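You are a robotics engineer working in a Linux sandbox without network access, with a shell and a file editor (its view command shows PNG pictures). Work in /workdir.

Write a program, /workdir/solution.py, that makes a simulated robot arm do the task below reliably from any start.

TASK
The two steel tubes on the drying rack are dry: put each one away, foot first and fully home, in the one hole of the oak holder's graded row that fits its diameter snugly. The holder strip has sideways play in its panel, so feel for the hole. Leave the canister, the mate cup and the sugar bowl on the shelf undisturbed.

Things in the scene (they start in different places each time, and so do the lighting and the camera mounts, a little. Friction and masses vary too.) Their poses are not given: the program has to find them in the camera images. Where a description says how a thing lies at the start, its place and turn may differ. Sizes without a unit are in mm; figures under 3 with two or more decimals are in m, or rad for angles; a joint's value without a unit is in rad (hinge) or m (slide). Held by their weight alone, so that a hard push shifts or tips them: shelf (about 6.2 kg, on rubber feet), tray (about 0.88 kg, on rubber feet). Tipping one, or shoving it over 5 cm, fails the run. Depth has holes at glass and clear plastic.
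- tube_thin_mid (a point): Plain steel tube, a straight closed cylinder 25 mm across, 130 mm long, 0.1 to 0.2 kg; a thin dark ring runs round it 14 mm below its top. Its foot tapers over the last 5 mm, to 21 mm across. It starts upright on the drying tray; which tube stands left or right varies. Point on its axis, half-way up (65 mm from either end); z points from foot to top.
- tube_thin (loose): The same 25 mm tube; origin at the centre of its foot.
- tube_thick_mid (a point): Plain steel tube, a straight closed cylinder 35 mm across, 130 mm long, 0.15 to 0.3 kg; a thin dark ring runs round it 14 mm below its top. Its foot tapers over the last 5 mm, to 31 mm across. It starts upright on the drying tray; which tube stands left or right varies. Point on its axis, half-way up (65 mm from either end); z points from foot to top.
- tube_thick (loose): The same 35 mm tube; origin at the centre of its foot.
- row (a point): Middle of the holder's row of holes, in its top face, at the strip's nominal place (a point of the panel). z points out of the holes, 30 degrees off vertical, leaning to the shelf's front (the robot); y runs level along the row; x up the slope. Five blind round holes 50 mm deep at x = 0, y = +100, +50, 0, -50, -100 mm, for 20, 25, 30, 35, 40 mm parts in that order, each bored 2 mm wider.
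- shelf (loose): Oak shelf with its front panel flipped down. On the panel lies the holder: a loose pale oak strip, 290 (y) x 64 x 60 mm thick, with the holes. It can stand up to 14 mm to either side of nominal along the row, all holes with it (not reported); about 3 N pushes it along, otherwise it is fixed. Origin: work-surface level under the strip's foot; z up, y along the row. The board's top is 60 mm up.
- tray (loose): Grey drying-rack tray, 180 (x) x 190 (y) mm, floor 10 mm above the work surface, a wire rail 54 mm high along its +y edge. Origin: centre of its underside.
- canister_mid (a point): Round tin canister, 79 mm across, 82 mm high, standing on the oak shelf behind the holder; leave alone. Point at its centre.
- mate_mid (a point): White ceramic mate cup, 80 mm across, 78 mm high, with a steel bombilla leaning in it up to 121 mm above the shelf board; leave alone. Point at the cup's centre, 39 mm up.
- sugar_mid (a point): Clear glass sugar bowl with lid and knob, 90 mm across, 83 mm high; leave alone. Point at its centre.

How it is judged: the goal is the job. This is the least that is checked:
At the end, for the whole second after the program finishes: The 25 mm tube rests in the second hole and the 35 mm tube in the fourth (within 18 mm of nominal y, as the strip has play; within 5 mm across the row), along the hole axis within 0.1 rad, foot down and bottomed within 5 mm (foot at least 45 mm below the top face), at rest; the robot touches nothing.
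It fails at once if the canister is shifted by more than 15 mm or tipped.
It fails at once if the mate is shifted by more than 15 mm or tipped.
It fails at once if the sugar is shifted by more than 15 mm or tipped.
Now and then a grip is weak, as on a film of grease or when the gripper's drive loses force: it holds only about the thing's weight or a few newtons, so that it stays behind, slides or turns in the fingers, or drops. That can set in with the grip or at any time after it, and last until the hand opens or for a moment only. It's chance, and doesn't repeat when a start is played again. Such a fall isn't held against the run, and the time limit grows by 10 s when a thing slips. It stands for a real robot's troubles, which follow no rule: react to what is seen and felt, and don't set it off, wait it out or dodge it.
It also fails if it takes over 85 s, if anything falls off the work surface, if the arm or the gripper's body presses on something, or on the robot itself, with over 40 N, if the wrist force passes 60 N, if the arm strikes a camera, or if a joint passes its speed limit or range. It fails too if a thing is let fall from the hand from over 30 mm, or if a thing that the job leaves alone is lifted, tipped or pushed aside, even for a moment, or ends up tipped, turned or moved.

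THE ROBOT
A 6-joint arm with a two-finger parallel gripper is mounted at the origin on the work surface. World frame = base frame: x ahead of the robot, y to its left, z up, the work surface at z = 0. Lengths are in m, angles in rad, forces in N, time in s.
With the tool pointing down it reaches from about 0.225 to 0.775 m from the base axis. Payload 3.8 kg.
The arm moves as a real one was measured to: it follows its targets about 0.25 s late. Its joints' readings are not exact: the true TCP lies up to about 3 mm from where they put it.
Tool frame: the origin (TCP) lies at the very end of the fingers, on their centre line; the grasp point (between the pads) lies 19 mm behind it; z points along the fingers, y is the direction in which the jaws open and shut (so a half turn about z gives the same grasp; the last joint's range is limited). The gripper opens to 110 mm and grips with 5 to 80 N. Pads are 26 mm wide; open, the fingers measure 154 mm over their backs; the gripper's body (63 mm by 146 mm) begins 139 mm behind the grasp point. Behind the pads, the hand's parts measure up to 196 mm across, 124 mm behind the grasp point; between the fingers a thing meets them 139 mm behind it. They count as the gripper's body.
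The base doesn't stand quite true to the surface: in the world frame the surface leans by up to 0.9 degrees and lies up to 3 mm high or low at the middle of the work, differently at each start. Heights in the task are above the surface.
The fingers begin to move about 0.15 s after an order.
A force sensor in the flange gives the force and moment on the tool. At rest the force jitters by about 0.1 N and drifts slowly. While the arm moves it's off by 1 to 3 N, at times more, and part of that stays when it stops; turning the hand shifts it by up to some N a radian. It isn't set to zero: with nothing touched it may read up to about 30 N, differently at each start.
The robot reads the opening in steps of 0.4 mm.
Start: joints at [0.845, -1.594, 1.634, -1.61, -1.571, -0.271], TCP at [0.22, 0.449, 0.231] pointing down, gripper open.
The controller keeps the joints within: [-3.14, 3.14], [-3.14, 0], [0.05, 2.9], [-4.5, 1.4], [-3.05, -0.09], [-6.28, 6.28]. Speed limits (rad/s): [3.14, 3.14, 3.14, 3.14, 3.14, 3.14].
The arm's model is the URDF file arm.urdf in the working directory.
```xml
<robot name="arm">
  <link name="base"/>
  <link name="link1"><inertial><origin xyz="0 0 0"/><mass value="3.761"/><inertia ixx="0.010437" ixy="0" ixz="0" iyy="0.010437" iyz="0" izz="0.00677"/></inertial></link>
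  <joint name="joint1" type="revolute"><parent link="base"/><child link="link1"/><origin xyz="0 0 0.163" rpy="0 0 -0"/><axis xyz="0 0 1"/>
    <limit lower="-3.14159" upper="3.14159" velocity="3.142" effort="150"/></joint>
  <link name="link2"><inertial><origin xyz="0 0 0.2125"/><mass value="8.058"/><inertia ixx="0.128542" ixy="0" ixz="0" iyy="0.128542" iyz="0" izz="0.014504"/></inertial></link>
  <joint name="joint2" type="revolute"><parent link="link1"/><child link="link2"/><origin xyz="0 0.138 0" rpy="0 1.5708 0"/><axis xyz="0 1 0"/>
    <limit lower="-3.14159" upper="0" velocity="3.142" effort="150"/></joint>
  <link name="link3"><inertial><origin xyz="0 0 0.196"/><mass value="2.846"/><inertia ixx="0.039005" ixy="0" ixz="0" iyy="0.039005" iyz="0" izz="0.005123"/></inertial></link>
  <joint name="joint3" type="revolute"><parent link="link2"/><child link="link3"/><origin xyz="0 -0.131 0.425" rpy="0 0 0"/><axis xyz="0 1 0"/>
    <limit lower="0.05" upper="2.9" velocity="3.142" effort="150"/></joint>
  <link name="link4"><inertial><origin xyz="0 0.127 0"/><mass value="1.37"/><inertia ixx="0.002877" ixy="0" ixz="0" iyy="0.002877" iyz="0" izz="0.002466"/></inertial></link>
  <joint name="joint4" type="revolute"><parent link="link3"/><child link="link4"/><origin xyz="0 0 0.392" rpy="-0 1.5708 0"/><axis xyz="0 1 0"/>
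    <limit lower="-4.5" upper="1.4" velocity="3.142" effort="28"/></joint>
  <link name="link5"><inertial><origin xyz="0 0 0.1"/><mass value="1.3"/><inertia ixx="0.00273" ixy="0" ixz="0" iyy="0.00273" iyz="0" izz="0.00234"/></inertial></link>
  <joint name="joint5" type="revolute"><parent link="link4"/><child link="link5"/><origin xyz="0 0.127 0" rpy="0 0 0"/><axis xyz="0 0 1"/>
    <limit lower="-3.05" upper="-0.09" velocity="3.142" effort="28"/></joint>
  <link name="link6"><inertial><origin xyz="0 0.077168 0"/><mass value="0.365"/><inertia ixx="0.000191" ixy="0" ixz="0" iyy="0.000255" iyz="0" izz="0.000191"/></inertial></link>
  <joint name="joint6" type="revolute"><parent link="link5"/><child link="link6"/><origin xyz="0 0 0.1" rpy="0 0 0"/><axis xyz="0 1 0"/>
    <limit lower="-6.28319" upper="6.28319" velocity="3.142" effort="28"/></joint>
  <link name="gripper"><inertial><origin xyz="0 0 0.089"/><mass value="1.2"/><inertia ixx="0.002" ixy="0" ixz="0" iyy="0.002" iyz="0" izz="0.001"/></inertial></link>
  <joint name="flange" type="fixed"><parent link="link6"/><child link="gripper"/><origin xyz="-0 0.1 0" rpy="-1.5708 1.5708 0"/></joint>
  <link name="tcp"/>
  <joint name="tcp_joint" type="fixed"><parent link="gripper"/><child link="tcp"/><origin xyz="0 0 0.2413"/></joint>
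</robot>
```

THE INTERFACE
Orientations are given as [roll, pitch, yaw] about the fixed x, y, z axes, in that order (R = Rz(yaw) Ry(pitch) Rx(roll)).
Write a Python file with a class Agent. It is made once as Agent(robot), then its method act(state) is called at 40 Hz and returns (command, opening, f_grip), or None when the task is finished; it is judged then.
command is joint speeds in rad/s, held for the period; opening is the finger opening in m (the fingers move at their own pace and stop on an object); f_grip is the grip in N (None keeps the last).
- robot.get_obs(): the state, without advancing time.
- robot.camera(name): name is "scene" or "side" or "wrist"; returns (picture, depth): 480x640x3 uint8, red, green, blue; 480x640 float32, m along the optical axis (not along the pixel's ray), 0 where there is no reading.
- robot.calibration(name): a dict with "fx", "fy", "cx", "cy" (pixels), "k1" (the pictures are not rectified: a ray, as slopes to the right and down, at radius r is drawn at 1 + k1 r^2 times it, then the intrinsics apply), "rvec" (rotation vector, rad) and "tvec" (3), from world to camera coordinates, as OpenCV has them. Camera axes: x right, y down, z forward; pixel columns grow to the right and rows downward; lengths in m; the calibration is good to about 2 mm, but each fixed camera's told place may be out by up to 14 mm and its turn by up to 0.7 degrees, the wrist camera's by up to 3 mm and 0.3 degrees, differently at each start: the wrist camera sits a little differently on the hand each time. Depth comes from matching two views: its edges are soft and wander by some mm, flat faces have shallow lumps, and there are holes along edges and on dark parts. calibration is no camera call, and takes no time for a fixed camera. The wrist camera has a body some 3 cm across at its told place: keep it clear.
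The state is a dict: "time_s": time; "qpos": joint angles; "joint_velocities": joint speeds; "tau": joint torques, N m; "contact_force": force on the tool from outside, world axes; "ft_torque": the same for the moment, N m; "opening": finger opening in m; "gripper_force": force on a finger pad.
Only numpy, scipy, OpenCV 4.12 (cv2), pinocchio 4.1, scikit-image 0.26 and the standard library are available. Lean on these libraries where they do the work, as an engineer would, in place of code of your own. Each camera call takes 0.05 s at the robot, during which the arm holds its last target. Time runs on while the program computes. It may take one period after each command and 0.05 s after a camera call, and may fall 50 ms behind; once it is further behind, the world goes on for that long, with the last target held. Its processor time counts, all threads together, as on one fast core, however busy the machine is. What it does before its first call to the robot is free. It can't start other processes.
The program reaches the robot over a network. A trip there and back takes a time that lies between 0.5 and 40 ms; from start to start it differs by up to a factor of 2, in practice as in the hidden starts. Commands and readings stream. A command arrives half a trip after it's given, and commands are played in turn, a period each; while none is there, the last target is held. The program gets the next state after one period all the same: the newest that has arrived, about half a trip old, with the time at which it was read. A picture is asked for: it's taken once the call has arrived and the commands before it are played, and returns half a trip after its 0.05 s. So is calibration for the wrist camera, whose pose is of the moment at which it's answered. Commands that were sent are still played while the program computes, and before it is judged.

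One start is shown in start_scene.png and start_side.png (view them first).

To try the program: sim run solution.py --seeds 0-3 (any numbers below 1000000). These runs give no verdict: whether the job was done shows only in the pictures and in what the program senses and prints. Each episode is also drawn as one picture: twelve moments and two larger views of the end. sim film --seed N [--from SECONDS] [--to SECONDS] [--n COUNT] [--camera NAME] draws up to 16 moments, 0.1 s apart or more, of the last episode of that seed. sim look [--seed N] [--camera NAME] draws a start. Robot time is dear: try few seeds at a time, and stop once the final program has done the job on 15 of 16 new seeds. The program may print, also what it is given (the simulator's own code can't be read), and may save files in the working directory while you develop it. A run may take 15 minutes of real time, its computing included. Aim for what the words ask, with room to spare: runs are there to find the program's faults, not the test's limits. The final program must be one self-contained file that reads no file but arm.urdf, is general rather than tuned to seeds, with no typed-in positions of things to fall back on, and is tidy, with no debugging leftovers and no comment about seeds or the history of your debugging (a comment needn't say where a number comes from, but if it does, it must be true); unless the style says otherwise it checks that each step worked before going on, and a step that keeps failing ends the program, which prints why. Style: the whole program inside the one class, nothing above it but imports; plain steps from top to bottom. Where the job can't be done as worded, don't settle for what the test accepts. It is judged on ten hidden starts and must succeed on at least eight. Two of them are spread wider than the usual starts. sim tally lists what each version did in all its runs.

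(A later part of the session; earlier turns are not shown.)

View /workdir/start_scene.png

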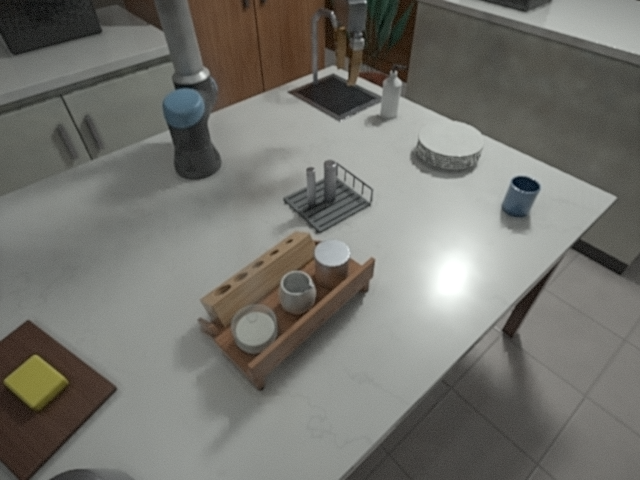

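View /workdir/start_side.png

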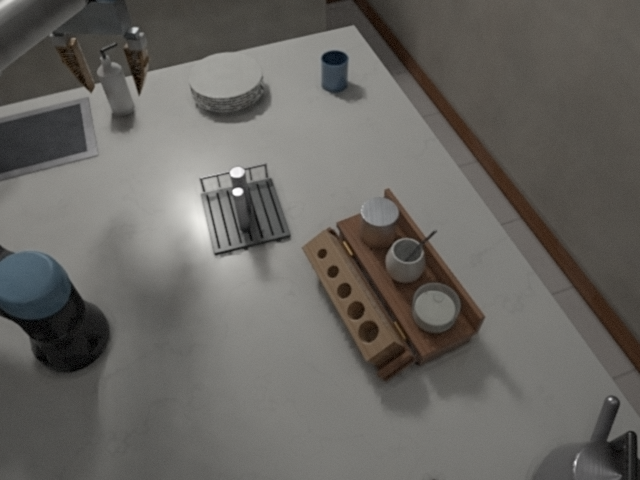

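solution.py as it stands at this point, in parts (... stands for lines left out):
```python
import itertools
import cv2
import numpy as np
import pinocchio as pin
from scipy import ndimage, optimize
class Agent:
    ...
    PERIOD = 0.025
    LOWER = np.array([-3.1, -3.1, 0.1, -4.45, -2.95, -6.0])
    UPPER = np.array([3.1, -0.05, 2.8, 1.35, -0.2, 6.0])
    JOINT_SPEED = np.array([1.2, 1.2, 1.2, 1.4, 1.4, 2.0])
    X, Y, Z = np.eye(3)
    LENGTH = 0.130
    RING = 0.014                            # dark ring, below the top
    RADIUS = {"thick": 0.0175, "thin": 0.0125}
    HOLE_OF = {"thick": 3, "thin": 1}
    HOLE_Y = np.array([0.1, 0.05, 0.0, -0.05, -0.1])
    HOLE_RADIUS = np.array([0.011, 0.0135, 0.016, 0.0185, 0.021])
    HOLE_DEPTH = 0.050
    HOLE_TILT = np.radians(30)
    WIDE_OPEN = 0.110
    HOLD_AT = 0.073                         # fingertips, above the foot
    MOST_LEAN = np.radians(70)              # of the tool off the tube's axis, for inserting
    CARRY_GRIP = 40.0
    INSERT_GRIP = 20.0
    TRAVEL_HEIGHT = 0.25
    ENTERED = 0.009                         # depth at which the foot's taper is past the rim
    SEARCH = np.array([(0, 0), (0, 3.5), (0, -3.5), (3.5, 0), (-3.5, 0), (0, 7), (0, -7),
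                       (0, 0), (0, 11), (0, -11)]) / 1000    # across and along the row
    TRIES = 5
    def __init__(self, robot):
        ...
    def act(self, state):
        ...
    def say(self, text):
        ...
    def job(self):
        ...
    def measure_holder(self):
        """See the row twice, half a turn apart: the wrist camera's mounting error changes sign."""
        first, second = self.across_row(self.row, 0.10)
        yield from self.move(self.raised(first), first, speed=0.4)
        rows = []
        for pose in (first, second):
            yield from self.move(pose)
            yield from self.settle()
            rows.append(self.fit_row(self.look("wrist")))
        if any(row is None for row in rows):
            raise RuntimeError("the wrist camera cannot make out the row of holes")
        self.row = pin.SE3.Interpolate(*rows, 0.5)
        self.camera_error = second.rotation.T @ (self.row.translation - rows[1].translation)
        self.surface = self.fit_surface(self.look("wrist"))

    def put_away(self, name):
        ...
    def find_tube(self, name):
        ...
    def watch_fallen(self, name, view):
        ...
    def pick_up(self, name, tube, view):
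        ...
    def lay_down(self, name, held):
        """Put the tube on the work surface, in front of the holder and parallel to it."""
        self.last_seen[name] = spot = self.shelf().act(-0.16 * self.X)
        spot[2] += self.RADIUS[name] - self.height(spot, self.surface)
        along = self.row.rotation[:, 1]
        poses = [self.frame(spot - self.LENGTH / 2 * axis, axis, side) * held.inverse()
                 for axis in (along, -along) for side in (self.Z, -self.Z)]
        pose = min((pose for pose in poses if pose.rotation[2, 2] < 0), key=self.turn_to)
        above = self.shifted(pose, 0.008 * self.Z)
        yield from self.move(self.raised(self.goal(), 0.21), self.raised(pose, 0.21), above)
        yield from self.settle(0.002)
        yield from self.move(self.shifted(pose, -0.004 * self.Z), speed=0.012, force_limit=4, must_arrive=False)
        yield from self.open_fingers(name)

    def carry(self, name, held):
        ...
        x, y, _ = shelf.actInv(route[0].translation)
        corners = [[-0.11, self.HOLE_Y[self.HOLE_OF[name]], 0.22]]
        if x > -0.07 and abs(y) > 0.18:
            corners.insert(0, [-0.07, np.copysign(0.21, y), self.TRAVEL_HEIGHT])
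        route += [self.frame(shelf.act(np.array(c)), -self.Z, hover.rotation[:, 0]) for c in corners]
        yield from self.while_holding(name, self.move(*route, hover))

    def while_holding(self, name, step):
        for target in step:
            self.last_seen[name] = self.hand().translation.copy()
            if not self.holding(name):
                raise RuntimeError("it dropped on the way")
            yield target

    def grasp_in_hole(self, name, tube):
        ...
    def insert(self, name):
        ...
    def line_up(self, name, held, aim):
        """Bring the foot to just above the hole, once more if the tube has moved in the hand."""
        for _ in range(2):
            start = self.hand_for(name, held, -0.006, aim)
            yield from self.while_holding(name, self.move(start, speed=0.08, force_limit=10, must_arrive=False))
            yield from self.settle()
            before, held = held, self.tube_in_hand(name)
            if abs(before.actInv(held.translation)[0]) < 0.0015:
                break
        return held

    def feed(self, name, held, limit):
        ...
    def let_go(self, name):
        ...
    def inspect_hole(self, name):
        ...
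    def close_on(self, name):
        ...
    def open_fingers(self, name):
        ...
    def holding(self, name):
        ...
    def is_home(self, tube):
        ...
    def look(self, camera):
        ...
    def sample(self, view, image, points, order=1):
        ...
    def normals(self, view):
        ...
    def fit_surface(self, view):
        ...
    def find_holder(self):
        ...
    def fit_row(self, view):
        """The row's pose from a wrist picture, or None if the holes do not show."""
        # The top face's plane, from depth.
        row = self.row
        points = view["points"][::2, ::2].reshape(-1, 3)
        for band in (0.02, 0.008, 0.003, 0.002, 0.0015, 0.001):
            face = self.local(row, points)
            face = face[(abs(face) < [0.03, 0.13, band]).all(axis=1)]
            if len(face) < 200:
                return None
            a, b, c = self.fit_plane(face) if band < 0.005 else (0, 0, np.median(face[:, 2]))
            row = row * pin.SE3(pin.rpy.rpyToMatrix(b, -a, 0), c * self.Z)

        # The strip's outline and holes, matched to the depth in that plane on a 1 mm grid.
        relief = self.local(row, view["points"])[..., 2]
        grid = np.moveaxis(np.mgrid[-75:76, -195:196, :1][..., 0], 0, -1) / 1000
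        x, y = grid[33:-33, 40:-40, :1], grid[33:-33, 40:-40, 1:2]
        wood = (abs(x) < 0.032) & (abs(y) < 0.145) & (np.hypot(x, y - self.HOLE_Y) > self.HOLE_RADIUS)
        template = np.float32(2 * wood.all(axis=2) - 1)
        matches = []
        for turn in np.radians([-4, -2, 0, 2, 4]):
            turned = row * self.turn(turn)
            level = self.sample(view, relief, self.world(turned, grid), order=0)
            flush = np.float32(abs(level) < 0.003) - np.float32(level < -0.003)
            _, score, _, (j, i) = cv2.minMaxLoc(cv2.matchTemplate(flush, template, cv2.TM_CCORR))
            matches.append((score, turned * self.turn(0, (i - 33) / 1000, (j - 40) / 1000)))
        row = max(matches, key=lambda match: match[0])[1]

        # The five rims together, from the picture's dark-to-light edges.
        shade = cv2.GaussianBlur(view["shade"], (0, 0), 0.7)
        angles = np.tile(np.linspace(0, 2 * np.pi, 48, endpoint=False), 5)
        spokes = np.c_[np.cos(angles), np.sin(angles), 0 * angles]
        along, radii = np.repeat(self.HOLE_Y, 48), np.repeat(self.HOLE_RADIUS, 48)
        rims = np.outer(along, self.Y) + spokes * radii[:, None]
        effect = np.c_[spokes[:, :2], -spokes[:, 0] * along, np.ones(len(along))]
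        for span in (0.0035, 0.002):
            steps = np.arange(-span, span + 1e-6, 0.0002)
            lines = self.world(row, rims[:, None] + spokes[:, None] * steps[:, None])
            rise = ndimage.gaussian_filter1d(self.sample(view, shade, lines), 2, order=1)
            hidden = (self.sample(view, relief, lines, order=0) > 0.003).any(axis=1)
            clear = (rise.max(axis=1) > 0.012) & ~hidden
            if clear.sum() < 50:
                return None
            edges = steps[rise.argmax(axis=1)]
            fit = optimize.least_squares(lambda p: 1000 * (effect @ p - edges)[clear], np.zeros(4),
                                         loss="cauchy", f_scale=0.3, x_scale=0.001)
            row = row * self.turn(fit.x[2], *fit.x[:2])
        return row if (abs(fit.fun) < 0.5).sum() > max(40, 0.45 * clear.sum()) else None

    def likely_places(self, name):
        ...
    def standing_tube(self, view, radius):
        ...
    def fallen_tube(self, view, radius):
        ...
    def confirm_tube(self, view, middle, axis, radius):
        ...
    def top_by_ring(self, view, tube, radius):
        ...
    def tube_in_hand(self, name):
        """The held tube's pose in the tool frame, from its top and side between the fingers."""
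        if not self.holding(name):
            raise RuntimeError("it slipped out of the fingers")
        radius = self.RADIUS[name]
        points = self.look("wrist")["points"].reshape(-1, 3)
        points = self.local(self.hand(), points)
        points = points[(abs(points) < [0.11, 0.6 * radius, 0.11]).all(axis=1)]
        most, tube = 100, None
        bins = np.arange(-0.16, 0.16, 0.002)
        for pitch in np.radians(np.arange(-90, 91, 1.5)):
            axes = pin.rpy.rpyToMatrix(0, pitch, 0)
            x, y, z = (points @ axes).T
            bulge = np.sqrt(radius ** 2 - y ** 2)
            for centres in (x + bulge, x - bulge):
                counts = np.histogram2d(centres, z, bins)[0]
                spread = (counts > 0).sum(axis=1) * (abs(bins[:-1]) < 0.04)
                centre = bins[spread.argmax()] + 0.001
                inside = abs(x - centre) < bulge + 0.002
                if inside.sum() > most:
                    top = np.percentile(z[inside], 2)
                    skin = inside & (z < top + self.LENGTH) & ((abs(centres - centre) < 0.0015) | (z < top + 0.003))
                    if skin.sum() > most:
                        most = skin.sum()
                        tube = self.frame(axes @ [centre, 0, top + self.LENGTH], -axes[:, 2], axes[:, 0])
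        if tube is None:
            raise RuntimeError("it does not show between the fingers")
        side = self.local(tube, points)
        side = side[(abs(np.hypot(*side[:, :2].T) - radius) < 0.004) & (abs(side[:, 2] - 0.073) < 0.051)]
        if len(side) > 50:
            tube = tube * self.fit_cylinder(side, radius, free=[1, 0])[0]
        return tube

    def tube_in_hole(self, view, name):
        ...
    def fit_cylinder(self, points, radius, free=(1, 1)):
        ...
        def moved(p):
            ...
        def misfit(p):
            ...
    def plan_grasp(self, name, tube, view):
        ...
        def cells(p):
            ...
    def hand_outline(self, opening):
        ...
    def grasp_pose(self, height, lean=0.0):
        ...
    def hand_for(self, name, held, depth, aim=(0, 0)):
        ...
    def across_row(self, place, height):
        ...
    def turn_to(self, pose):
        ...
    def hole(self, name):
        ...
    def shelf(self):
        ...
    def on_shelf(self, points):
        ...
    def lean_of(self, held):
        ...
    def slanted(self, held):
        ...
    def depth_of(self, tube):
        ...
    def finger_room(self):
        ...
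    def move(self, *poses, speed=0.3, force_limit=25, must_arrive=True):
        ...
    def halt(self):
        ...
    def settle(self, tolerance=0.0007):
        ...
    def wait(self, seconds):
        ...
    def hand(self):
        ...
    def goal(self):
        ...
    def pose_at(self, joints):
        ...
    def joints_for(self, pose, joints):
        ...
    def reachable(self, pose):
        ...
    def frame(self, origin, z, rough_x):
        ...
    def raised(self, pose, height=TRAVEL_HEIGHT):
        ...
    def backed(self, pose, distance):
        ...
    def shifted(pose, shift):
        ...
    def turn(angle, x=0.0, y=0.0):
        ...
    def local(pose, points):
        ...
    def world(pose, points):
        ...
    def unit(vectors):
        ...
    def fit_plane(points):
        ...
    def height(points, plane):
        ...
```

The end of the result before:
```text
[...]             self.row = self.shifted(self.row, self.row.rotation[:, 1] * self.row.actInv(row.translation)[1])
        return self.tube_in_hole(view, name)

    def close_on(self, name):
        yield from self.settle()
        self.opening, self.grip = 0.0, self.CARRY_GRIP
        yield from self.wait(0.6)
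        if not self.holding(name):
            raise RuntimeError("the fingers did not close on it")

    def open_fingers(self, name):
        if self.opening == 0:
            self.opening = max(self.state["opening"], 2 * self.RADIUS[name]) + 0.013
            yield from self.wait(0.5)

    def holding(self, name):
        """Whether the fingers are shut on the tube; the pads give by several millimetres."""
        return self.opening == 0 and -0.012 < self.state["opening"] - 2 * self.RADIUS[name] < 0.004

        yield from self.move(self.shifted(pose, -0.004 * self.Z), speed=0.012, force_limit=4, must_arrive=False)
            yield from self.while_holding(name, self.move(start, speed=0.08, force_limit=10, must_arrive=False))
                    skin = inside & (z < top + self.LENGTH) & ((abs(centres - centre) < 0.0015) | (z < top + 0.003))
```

```bash
cd /workdir; python3 - <<'E'
s=open('solution.py').read()
def rep(a,b):
    global s
    assert s.count(a)==1,a
    s=s.replace(a,b)
rep('''        row = max(matches, key=lambda match: match[0])[1]

        # The five rims together, from the picture's dark-to-light edges.
''','''        score, row = max(matches, key=lambda match: match[0])
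        return self.fit_rims(view, row, relief) if score > 0.55 * template.size else None

    def fit_rims(self, view, rough, relief):
        """Refine the row's pose on the five rims' dark-to-light edges, if the light shows them."""
        row = rough
''')
rep('''            if clear.sum() < 50:
                return None''','''            if clear.sum() < 50:
                return rough''')
rep("0.45 * clear.sum()) else None","0.45 * clear.sum()) else rough")
rep('''            rows.append(self.fit_row(self.look("wrist")))
''','''            fits = (self.fit_row(self.look("wrist")) for _ in range(self.TRIES))
            rows.append(next((row for row in fits if row is not None), None))
''')
rep('''        above = self.shifted(pose, 0.008 * self.Z)
''','''        above, below = self.shifted(pose, 0.008 * self.Z), self.shifted(pose, -0.004 * self.Z)
''')
rep("self.move(self.shifted(pose, -0.004 * self.Z), speed","self.move(below, speed")
rep('''            yield from self.while_holding(name, self.move(start, speed=0.08, force_limit=10, must_arrive=False))
''','''            approach = self.move(start, speed=0.08, force_limit=10, must_arrive=False)
            yield from self.while_holding(name, approach)
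''')
rep('''                    skin = inside & (z < top + self.LENGTH) & ((abs(centres - centre) < 0.0015) | (z < top + 0.003))
''','''                    on_side = (abs(centres - centre) < 0.0015) & (z < top + self.LENGTH)
                    skin = inside & (on_side | (z < top + 0.003))
''')
rep('''        most, tube = 100, None
''','''
        # The jaws centre the tube; find the pitch between them that explains the most points.
        most, tube = 100, None
''')
rep('''    def while_holding(self, name, step):
''','''    def while_holding(self, name, step):
        """Play a step, breaking it off if the tube leaves the fingers."""
''')
open('solution.py','w').write(s)
E
cat > forcetail.py <<'E'
Drop=Agent
class Agent(Drop):
    forced=0;lied=False
    def plan_grasp(s,n,t,v):
        if t.rotation[2,2]<.9: s.forced+=1
        g=super().plan_grasp(n,t,v)
        if s.forced==1: s.forced=2
        return g
    def grasp_pose(s,h,lean=0.): return super().grasp_pose(h,max(lean,np.pi/2) if s.forced==1 else lean)
    def is_home(s,t):
        r=super().is_home(t)
        if r and not s.lied: s.lied=True; s.say('   TEST not home'); return False
        return r
E
rm d/run_*; cat solution.py devtail.py droptail.py forcetail.py > force.py; sim run force.py --seeds 32-33 | grep -v 'pitch -\?[0-9]\.\|gf'
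```

```text
seed 32: ran (82.25 s, 3.73 s of it while the program computed)
  peaks (forces smoothed over 0.04 s; joint_speed as a share of its limit): {'wrist_N': 19.32, 'joint_speed': 0.63}
  printed:
      3.2 s     row [-1.25 -4.9   0.82] at [ 0.65 -0.17  0.08] camerr [0. 0. 0.]
      6.2 s     row [-1.14 -4.12  0.92] at [ 0.65 -0.17  0.08] camerr [0. 0. 0.]
      6.2 s     place [0.6  0.29 0.13]
      9.1 s     grasp [630.04 300.95  84.31] z [ 0.01  0.   -1.  ] x [0.87 0.5  0.01]
     13.3 s     TEST drop thick after 1.9
     15.5 s  thick tube: it dropped on the way
     16.0 s     place [ 0.58 -0.01  0.24]
     17.4 s     fallen None
     17.4 s     place [ 0.55 -0.22  0.04]
     19.3 s     fallen (array([ 554.45, -110.2 ,   18.84]), array([-0.37, -0.93, -0.01]))
     19.8 s     fallen (array([ 554.51, -110.54,   18.79]), array([-0.37, -0.93, -0.01]))
     19.8 s     grasp [ 522.03 -192.32   17.86] z [-0.19  0.09 -0.98] x [-0.37 -0.93 -0.01]
     27.5 s     held [-91.67   0.    -5.64] pitch 89.2 inhole [-107.16  111.34    7.75] op 0.0318
     31.8 s  thick tube: it had to be laid in the open for a better grasp
     32.7 s     place [ 0.49 -0.16  0.02]
     34.1 s     fallen (array([ 489.2 , -103.26,   18.16]), array([-0.08, -1.  ,  0.  ]))
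     34.6 s     fallen (array([ 489.36, -102.91,   18.17]), array([-0.07, -1.  , -0.  ]))
     34.6 s     grasp [ 484.02 -175.71   18.14] z [-0.1   0.72 -0.69] x [-0.21 -0.69 -0.69]
     41.1 s     held [-51.23   0.    45.36] pitch 44.8 inhole [-164.54  111.27   41.36] op 0.0318
     44.4 s     held [-51.26   0.    45.6 ] pitch 44.9 inhole [-0.32  0.06 49.7 ] op 0.0326
     45.9 s     held [-51.39   0.    45.77] pitch 44.8 inhole [-0.25  0.07  6.02] op 0.0326
     48.6 s     held [-51.27   0.    45.76] pitch 44.8 inhole [ -0.36   0.08 -14.89] op 0.0326
     48.6 s     feed max [0.94 0.7  0.86] end [ 0.26 -0.39  0.17]
     51.3 s     held [-51.32   0.    45.53] pitch 44.9 inhole [ -0.44  -0.13 -51.36] op 0.0326
     51.3 s     feed max [ 1.25  0.86 16.41] end [ 0.06 -0.31  0.94]
     55.3 s     row [-0.37 -0.25 -0.06] at [ 0.65 -0.17  0.08] camerr [-0.39 -0.05  0.05]
     55.3 s     TEST not home
     58.7 s     feed max [ 4.21  1.03 18.57] end [-0.48 -0.06 -0.06]
     61.3 s     row [-0.32  0.12 -0.05] at [ 0.65 -0.17  0.08] camerr [-0.39 -0.05  0.05]
     61.3 s  thick tube is home, 49.6 mm deep
     61.3 s     place [0.56 0.3  0.01]
     63.7 s     grasp [554.09 297.93  84.43] z [ 0.  0. -1.] x [-0.09 -1.   -0.  ]
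     75.8 s     feed max [0.64 0.85 0.9 ] end [ 0.25 -0.13  0.66]
     78.3 s     feed max [ 3.85  1.37 21.41] end [ 0.28  0.28 -0.85]
     80.7 s     row [ 0.43  0.31 -0.11] at [ 0.65 -0.17  0.08] camerr [-0.39 -0.05  0.05]
     80.7 s  thin tube is home, 49.7 mm deep
     80.7 s  both tubes are home
    id 19316922
seed 33: ran (81.05 s, 3.49 s of it while the program computed)
  peaks (forces smoothed over 0.04 s; joint_speed as a share of its limit): {'wrist_N': 18.98, 'joint_speed': 0.63}
  printed:
      3.0 s     row [ 2.29  6.79 -3.68] at [ 0.6  -0.07  0.08] camerr [0. 0. 0.]
      5.9 s     row [ 1.17  2.05 -3.65] at [ 0.6  -0.07  0.08] camerr [0. 0. 0.]
      5.9 s     place [0.45 0.25 0.13]
      8.4 s     grasp [432.95 264.4   80.9 ] z [-0.01 -0.   -1.  ] x [-0.87  0.5   0.01]
     21.0 s     feed max [1.06 0.81 1.16] end [ 0.42 -0.14 -0.62]
     23.5 s     feed max [ 5.07  1.39 21.14] end [-0.06  0.36 -0.08]
     25.9 s     row [-0.34 -0.39 -0.03] at [ 0.6  -0.06  0.08] camerr [2.37 0.56 0.02]
     25.9 s     TEST not home
     29.3 s     feed max [ 4.94  0.89 19.22] end [-0.5   0.28 -1.84]
     31.9 s     row [-0.37  0.   -0.05] at [ 0.6  -0.06  0.08] camerr [2.37 0.56 0.02]
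     31.9 s  thick tube is home, 49.7 mm deep
     31.9 s     place [0.49 0.24 0.01]
     34.3 s     grasp [488.61 242.84  80.26] z [-0.01 -0.   -1.  ] x [ 0.09  1.   -0.  ]
     38.4 s     TEST drop thin after 1.4
     40.0 s  thin tube: it dropped on the way
     42.2 s     row [ 0.21  0.77 -0.19] at [ 0.6  -0.06  0.08] camerr [2.37 0.56 0.02]
     42.2 s     place [0.5  0.08 0.23]
     44.2 s     fallen None
     44.2 s     place [ 0.5  -0.07  0.02]
     46.0 s     fallen (array([498.99,  -3.64,   9.7 ]), array([ 0.07, -1.  ,  0.01]))
     46.5 s     fallen (array([498.48,  -4.16,   9.81]), array([ 0.08, -1.  ,  0.01]))
     46.5 s     grasp [504.59 -76.9   10.67] z [ 0.46  0.03 -0.89] x [ 0.08 -1.    0.01]
     53.6 s     held [58.12  0.   -1.9 ] pitch -90.0 inhole [ -97.88 -131.83   -1.87] op 0.0218
     55.7 s  thin tube: it slipped as it was lifted
     56.6 s     place [ 0.5  -0.07  0.01]
     58.5 s     fallen (array([496.84,  -3.39,  10.49]), array([ 0.08, -1.  , -0.  ]))
     59.0 s     fallen (array([497.3 ,  -2.35,  10.28]), array([ 0.08, -1.  ,  0.  ]))
     59.0 s     grasp [ 506.34 -116.99   14.29] z [ 0.19  0.63 -0.75] x [ 0.25 -0.77 -0.59]
     65.3 s     held [-85.51   0.    71.35] pitch 50.7 inhole [-118.25   -2.14    6.74] op 0.0214
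     69.0 s     held [-86.19   0.    71.66] pitch 50.9 inhole [ 0.11  0.01 49.2 ] op 0.0218
     70.5 s     held [-86.32   0.    71.58] pitch 50.9 inhole [0.01 0.01 6.23] op 0.0218
     73.0 s     held [-85.64   0.    72.08] pitch 50.5 inhole [ -0.85  -0.   -14.6 ] op 0.0218
     73.0 s     feed max [0.95 0.72 0.85] end [-0.47  0.45 -0.08]
     75.6 s     held [-85.24   0.    71.57] pitch 50.7 inhole [ -1.04   0.09 -50.09] op 0.0218
     75.6 s     feed max [ 0.9   1.23 15.3 ] end [ 0.52 -0.11  2.11]
     79.5 s     row [ 0.34 -0.21 -0.19] at [ 0.6  -0.06  0.08] camerr [2.37 0.56 0.02]
     79.5 s  thin tube is home, 50.0 mm deep
     79.5 s  both tubes are home
    id 19316997
seed 32 drawn, picture: /workdir/pics/film_58_32.png
seed 33 drawn, picture: /workdir/pics/film_58_33.png
2 run
```

```bash
cd /workdir; sed -i 's/np.arange(-90, 91, 1.5)/np.arange(-126, 46, 1.5)/' solution.py; sim run solution.py --seeds 100-115
```

```text
seed 100: ran (47.9 s, 1.88 s of it while the program computed)
  peaks (forces smoothed over 0.04 s; joint_speed as a share of its limit): {'wrist_N': 20.72, 'joint_speed': 0.63}
  printed:
     26.9 s  thick tube is home, 49.1 mm deep
     46.4 s  thin tube is home, 49.6 mm deep
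     46.4 s  both tubes are home
seed 101: ran (46.34 s, 1.93 s of it while the program computed)
  peaks (forces smoothed over 0.04 s; joint_speed as a share of its limit): {'wrist_N': 20.48, 'joint_speed': 0.63}
  printed:
     25.7 s  thick tube is home, 49.3 mm deep
     44.8 s  thin tube is home, 50.0 mm deep
     44.8 s  both tubes are home
seed 102: ran (47.09 s, 2.08 s of it while the program computed)
  peaks (forces smoothed over 0.04 s; joint_speed as a share of its limit): {'wrist_N': 19.41, 'joint_speed': 0.63}
  printed:
     26.1 s  thick tube is home, 49.4 mm deep
     45.6 s  thin tube is home, 50.0 mm deep
     45.6 s  both tubes are home
seed 103: ran (47.84 s, 1.84 s of it while the program computed)
  peaks (forces smoothed over 0.04 s; joint_speed as a share of its limit): {'wrist_N': 22.33, 'joint_speed': 0.63}
  printed:
     26.6 s  thick tube is home, 49.6 mm deep
     46.3 s  thin tube is home, 49.3 mm deep
     46.3 s  both tubes are home
seed 104: ran (46.28 s, 2.0 s of it while the program computed)
  peaks (forces smoothed over 0.04 s; joint_speed as a share of its limit): {'wrist_N': 19.81, 'joint_speed': 0.63}
  printed:
     25.7 s  thick tube is home, 49.7 mm deep
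     44.7 s  thin tube is home, 50.4 mm deep
     44.7 s  both tubes are home
seed 105: ran (47.37 s, 1.96 s of it while the program computed)
  peaks (forces smoothed over 0.04 s; joint_speed as a share of its limit): {'wrist_N': 21.89, 'joint_speed': 0.63}
  printed:
     26.3 s  thick tube is home, 50.1 mm deep
     45.9 s  thin tube is home, 50.7 mm deep
     45.9 s  both tubes are home
seed 106: ran (48.32 s, 1.89 s of it while the program computed)
  peaks (forces smoothed over 0.04 s; joint_speed as a share of its limit): {'wrist_N': 19.26, 'joint_speed': 0.63}
  printed:
     27.0 s  thick tube is home, 49.3 mm deep
     46.7 s  thin tube is home, 49.6 mm deep
     46.7 s  both tubes are home
seed 107: ran (47.68 s, 1.92 s of it while the program computed)
  peaks (forces smoothed over 0.04 s; joint_speed as a share of its limit): {'wrist_N': 19.59, 'joint_speed': 0.63}
  printed:
     26.2 s  thick tube is home, 49.0 mm deep
     46.1 s  thin tube is home, 49.6 mm deep
     46.1 s  both tubes are home
seed 108: ran (49.33 s, 1.91 s of it while the program computed)
  peaks (forces smoothed over 0.04 s; joint_speed as a share of its limit): {'wrist_N': 21.54, 'joint_speed': 0.63}
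  printed:
     27.4 s  thick tube is home, 49.4 mm deep
     47.8 s  thin tube is home, 49.7 mm deep
     47.8 s  both tubes are home
seed 109: ran (47.17 s, 1.83 s of it while the program computed)
  peaks (forces smoothed over 0.04 s; joint_speed as a share of its limit): {'wrist_N': 21.27, 'joint_speed': 0.63}
  printed:
     26.1 s  thick tube is home, 49.3 mm deep
     45.7 s  thin tube is home, 49.4 mm deep
     45.7 s  both tubes are home
seed 110: ran (47.01 s, 1.94 s of it while the program computed)
  peaks (forces smoothed over 0.04 s; joint_speed as a share of its limit): {'wrist_N': 21.5, 'joint_speed': 0.63}
  printed:
     26.2 s  thick tube is home, 49.2 mm deep
     45.5 s  thin tube is home, 49.8 mm deep
     45.5 s  both tubes are home
seed 111: ran (50.83 s, 1.99 s of it while the program computed)
  peaks (forces smoothed over 0.04 s; joint_speed as a share of its limit): {'wrist_N': 19.54, 'joint_speed': 0.63}
  printed:
     29.4 s  thick tube is home, 49.7 mm deep
     49.3 s  thin tube is home, 50.0 mm deep
     49.3 s  both tubes are home
seed 112: ran (48.12 s, 1.97 s of it while the program computed)
  peaks (forces smoothed over 0.04 s; joint_speed as a share of its limit): {'wrist_N': 22.89, 'joint_speed': 0.63}
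  printed:
     26.4 s  thick tube is home, 49.0 mm deep
     46.6 s  thin tube is home, 49.9 mm deep
     46.6 s  both tubes are home
seed 113: ran (46.3 s, 1.81 s of it while the program computed)
  peaks (forces smoothed over 0.04 s; joint_speed as a share of its limit): {'wrist_N': 22.58, 'joint_speed': 0.63}
  printed:
     25.6 s  thick tube is home, 49.2 mm deep
     44.8 s  thin tube is home, 49.8 mm deep
     44.8 s  both tubes are home
seed 114: ran (46.78 s, 1.97 s of it while the program computed)
  peaks (forces smoothed over 0.04 s; joint_speed as a share of its limit): {'wrist_N': 21.48, 'joint_speed': 0.63}
  printed:
     26.0 s  thick tube is home, 49.9 mm deep
     45.2 s  thin tube is home, 49.6 mm deep
     45.2 s  both tubes are home
seed 115: ran (48.36 s, 1.93 s of it while the program computed)
  peaks (forces smoothed over 0.04 s; joint_speed as a share of its limit): {'wrist_N': 21.02, 'joint_speed': 0.63}
  printed:
     26.6 s  thick tube is home, 49.6 mm deep
     46.9 s  thin tube is home, 49.6 mm deep
     46.9 s  both tubes are home
seed 100 drawn, picture: /workdir/pics/film_74_100.png
seed 101 drawn, picture: /workdir/pics/film_74_101.png
seed 102 drawn, picture: /workdir/pics/film_74_102.png
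seed 103 drawn, picture: /workdir/pics/film_74_103.png
seed 104 drawn, picture: /workdir/pics/film_74_104.png
seed 105 drawn, picture: /workdir/pics/film_74_105.png
seed 106 drawn, picture: /workdir/pics/film_74_106.png
seed 107 drawn, picture: /workdir/pics/film_74_107.png
seed 108 drawn, picture: /workdir/pics/film_74_108.png
seed 109 drawn, picture: /workdir/pics/film_74_109.png
seed 110 drawn, picture: /workdir/pics/film_74_110.png
seed 111 drawn, picture: /workdir/pics/film_74_111.png
seed 112 drawn, picture: /workdir/pics/film_74_112.png
seed 113 drawn, picture: /workdir/pics/film_74_113.png
seed 114 drawn, picture: /workdir/pics/film_74_114.png
seed 115 drawn, picture: /workdir/pics/film_74_115.png
16 run
```

```bash
cd /workdir; python3 -c "
import cv2,numpy as np
I=[cv2.imread(f'pics/film_74_{s}.png')[675:1075,60:520] for s in range(100,116)]
cv2.imwrite('m.png',np.vstack([np.hstack(I[i:i+4]) for i in range(0,16,4)]))"; sim tally | tail -30; grep -n -i 'seed\|debug\|pickle\|open(' solution.py; wc -l solution.py
```

View /workdir/m.png

```text
versions 1-1: 6 runs
version 2, probe2.py: 3 runs, on seeds 1-3; peak wrist force 4 N, highest fall 0 mm, largest shift of a thing to be left alone 0 mm
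version 3, dev.py: 4 runs, on seeds 0-3; peak wrist force 24 N, highest fall 0 mm, largest shift of a thing to be left alone 0 mm
version 4, dev.py: 8 runs, on seeds 4-11; peak wrist force 25 N, highest fall 0 mm, largest shift of a thing to be left alone 0 mm
version 5, drop.py: 6 runs, on seeds 12-17; peak wrist force 25 N, highest fall 142 mm, largest shift of a thing to be left alone 0 mm
version 6, drop.py: 8 runs, on seeds 13-14,18-23; peak wrist force 26 N, highest fall 155 mm, largest shift of a thing to be left alone 0 mm
version 7, aim.py: 4 runs, on seeds 24-27; peak wrist force 4 N, highest fall 0 mm, largest shift of a thing to be left alone 0 mm
version 8, aim.py: 4 runs, on seeds 24-27; peak wrist force 31 N, highest fall 0 mm, largest shift of a thing to be left alone 0 mm
version 9, drop.py: 7 runs, on seeds 21,28-33; peak wrist force 36 N, highest fall 142 mm, largest shift of a thing to be left alone 0 mm
version 10, drop.py: 4 runs, on seeds 21,33-35; peak wrist force 22 N, highest fall 132 mm, largest shift of a thing to be left alone 0 mm
version 11, drop.py: 2 runs, on seeds 34-35; peak wrist force 21 N, highest fall 128 mm, largest shift of a thing to be left alone 0 mm
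version 12, force.py: 2 runs, on seeds 32-33; peak wrist force 19 N, highest fall 130 mm, largest shift of a thing to be left alone 0 mm
version 13, solution.py as it stands: 16 runs, on seeds 100-115; peak wrist force 23 N, highest fall 0 mm, largest shift of a thing to be left alone 0 mm
839 solution.py
```

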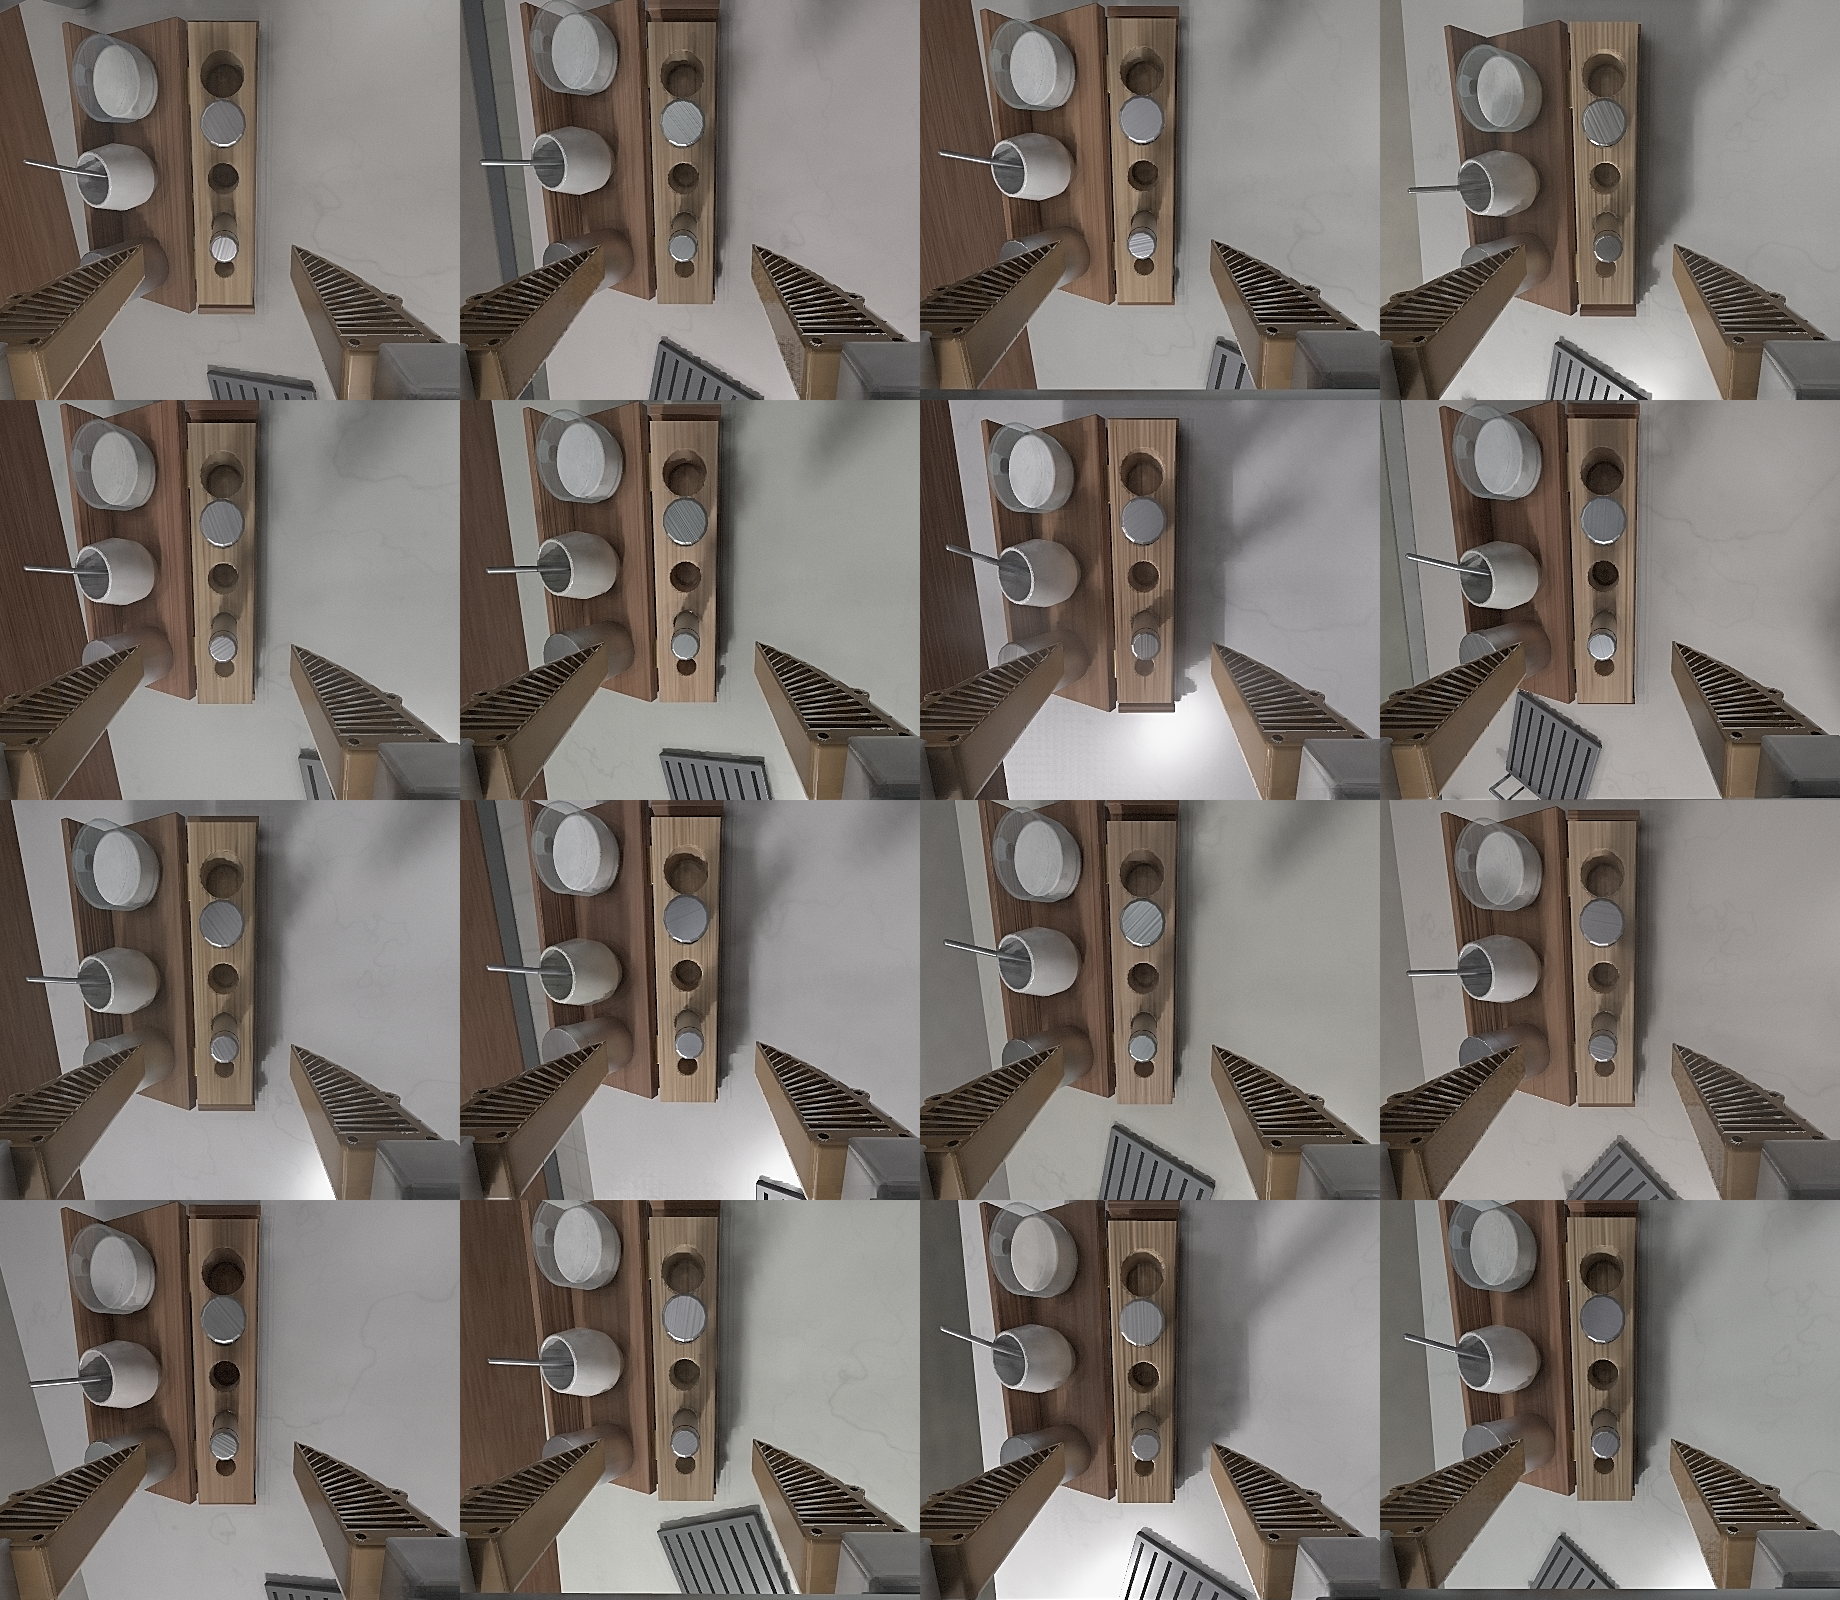

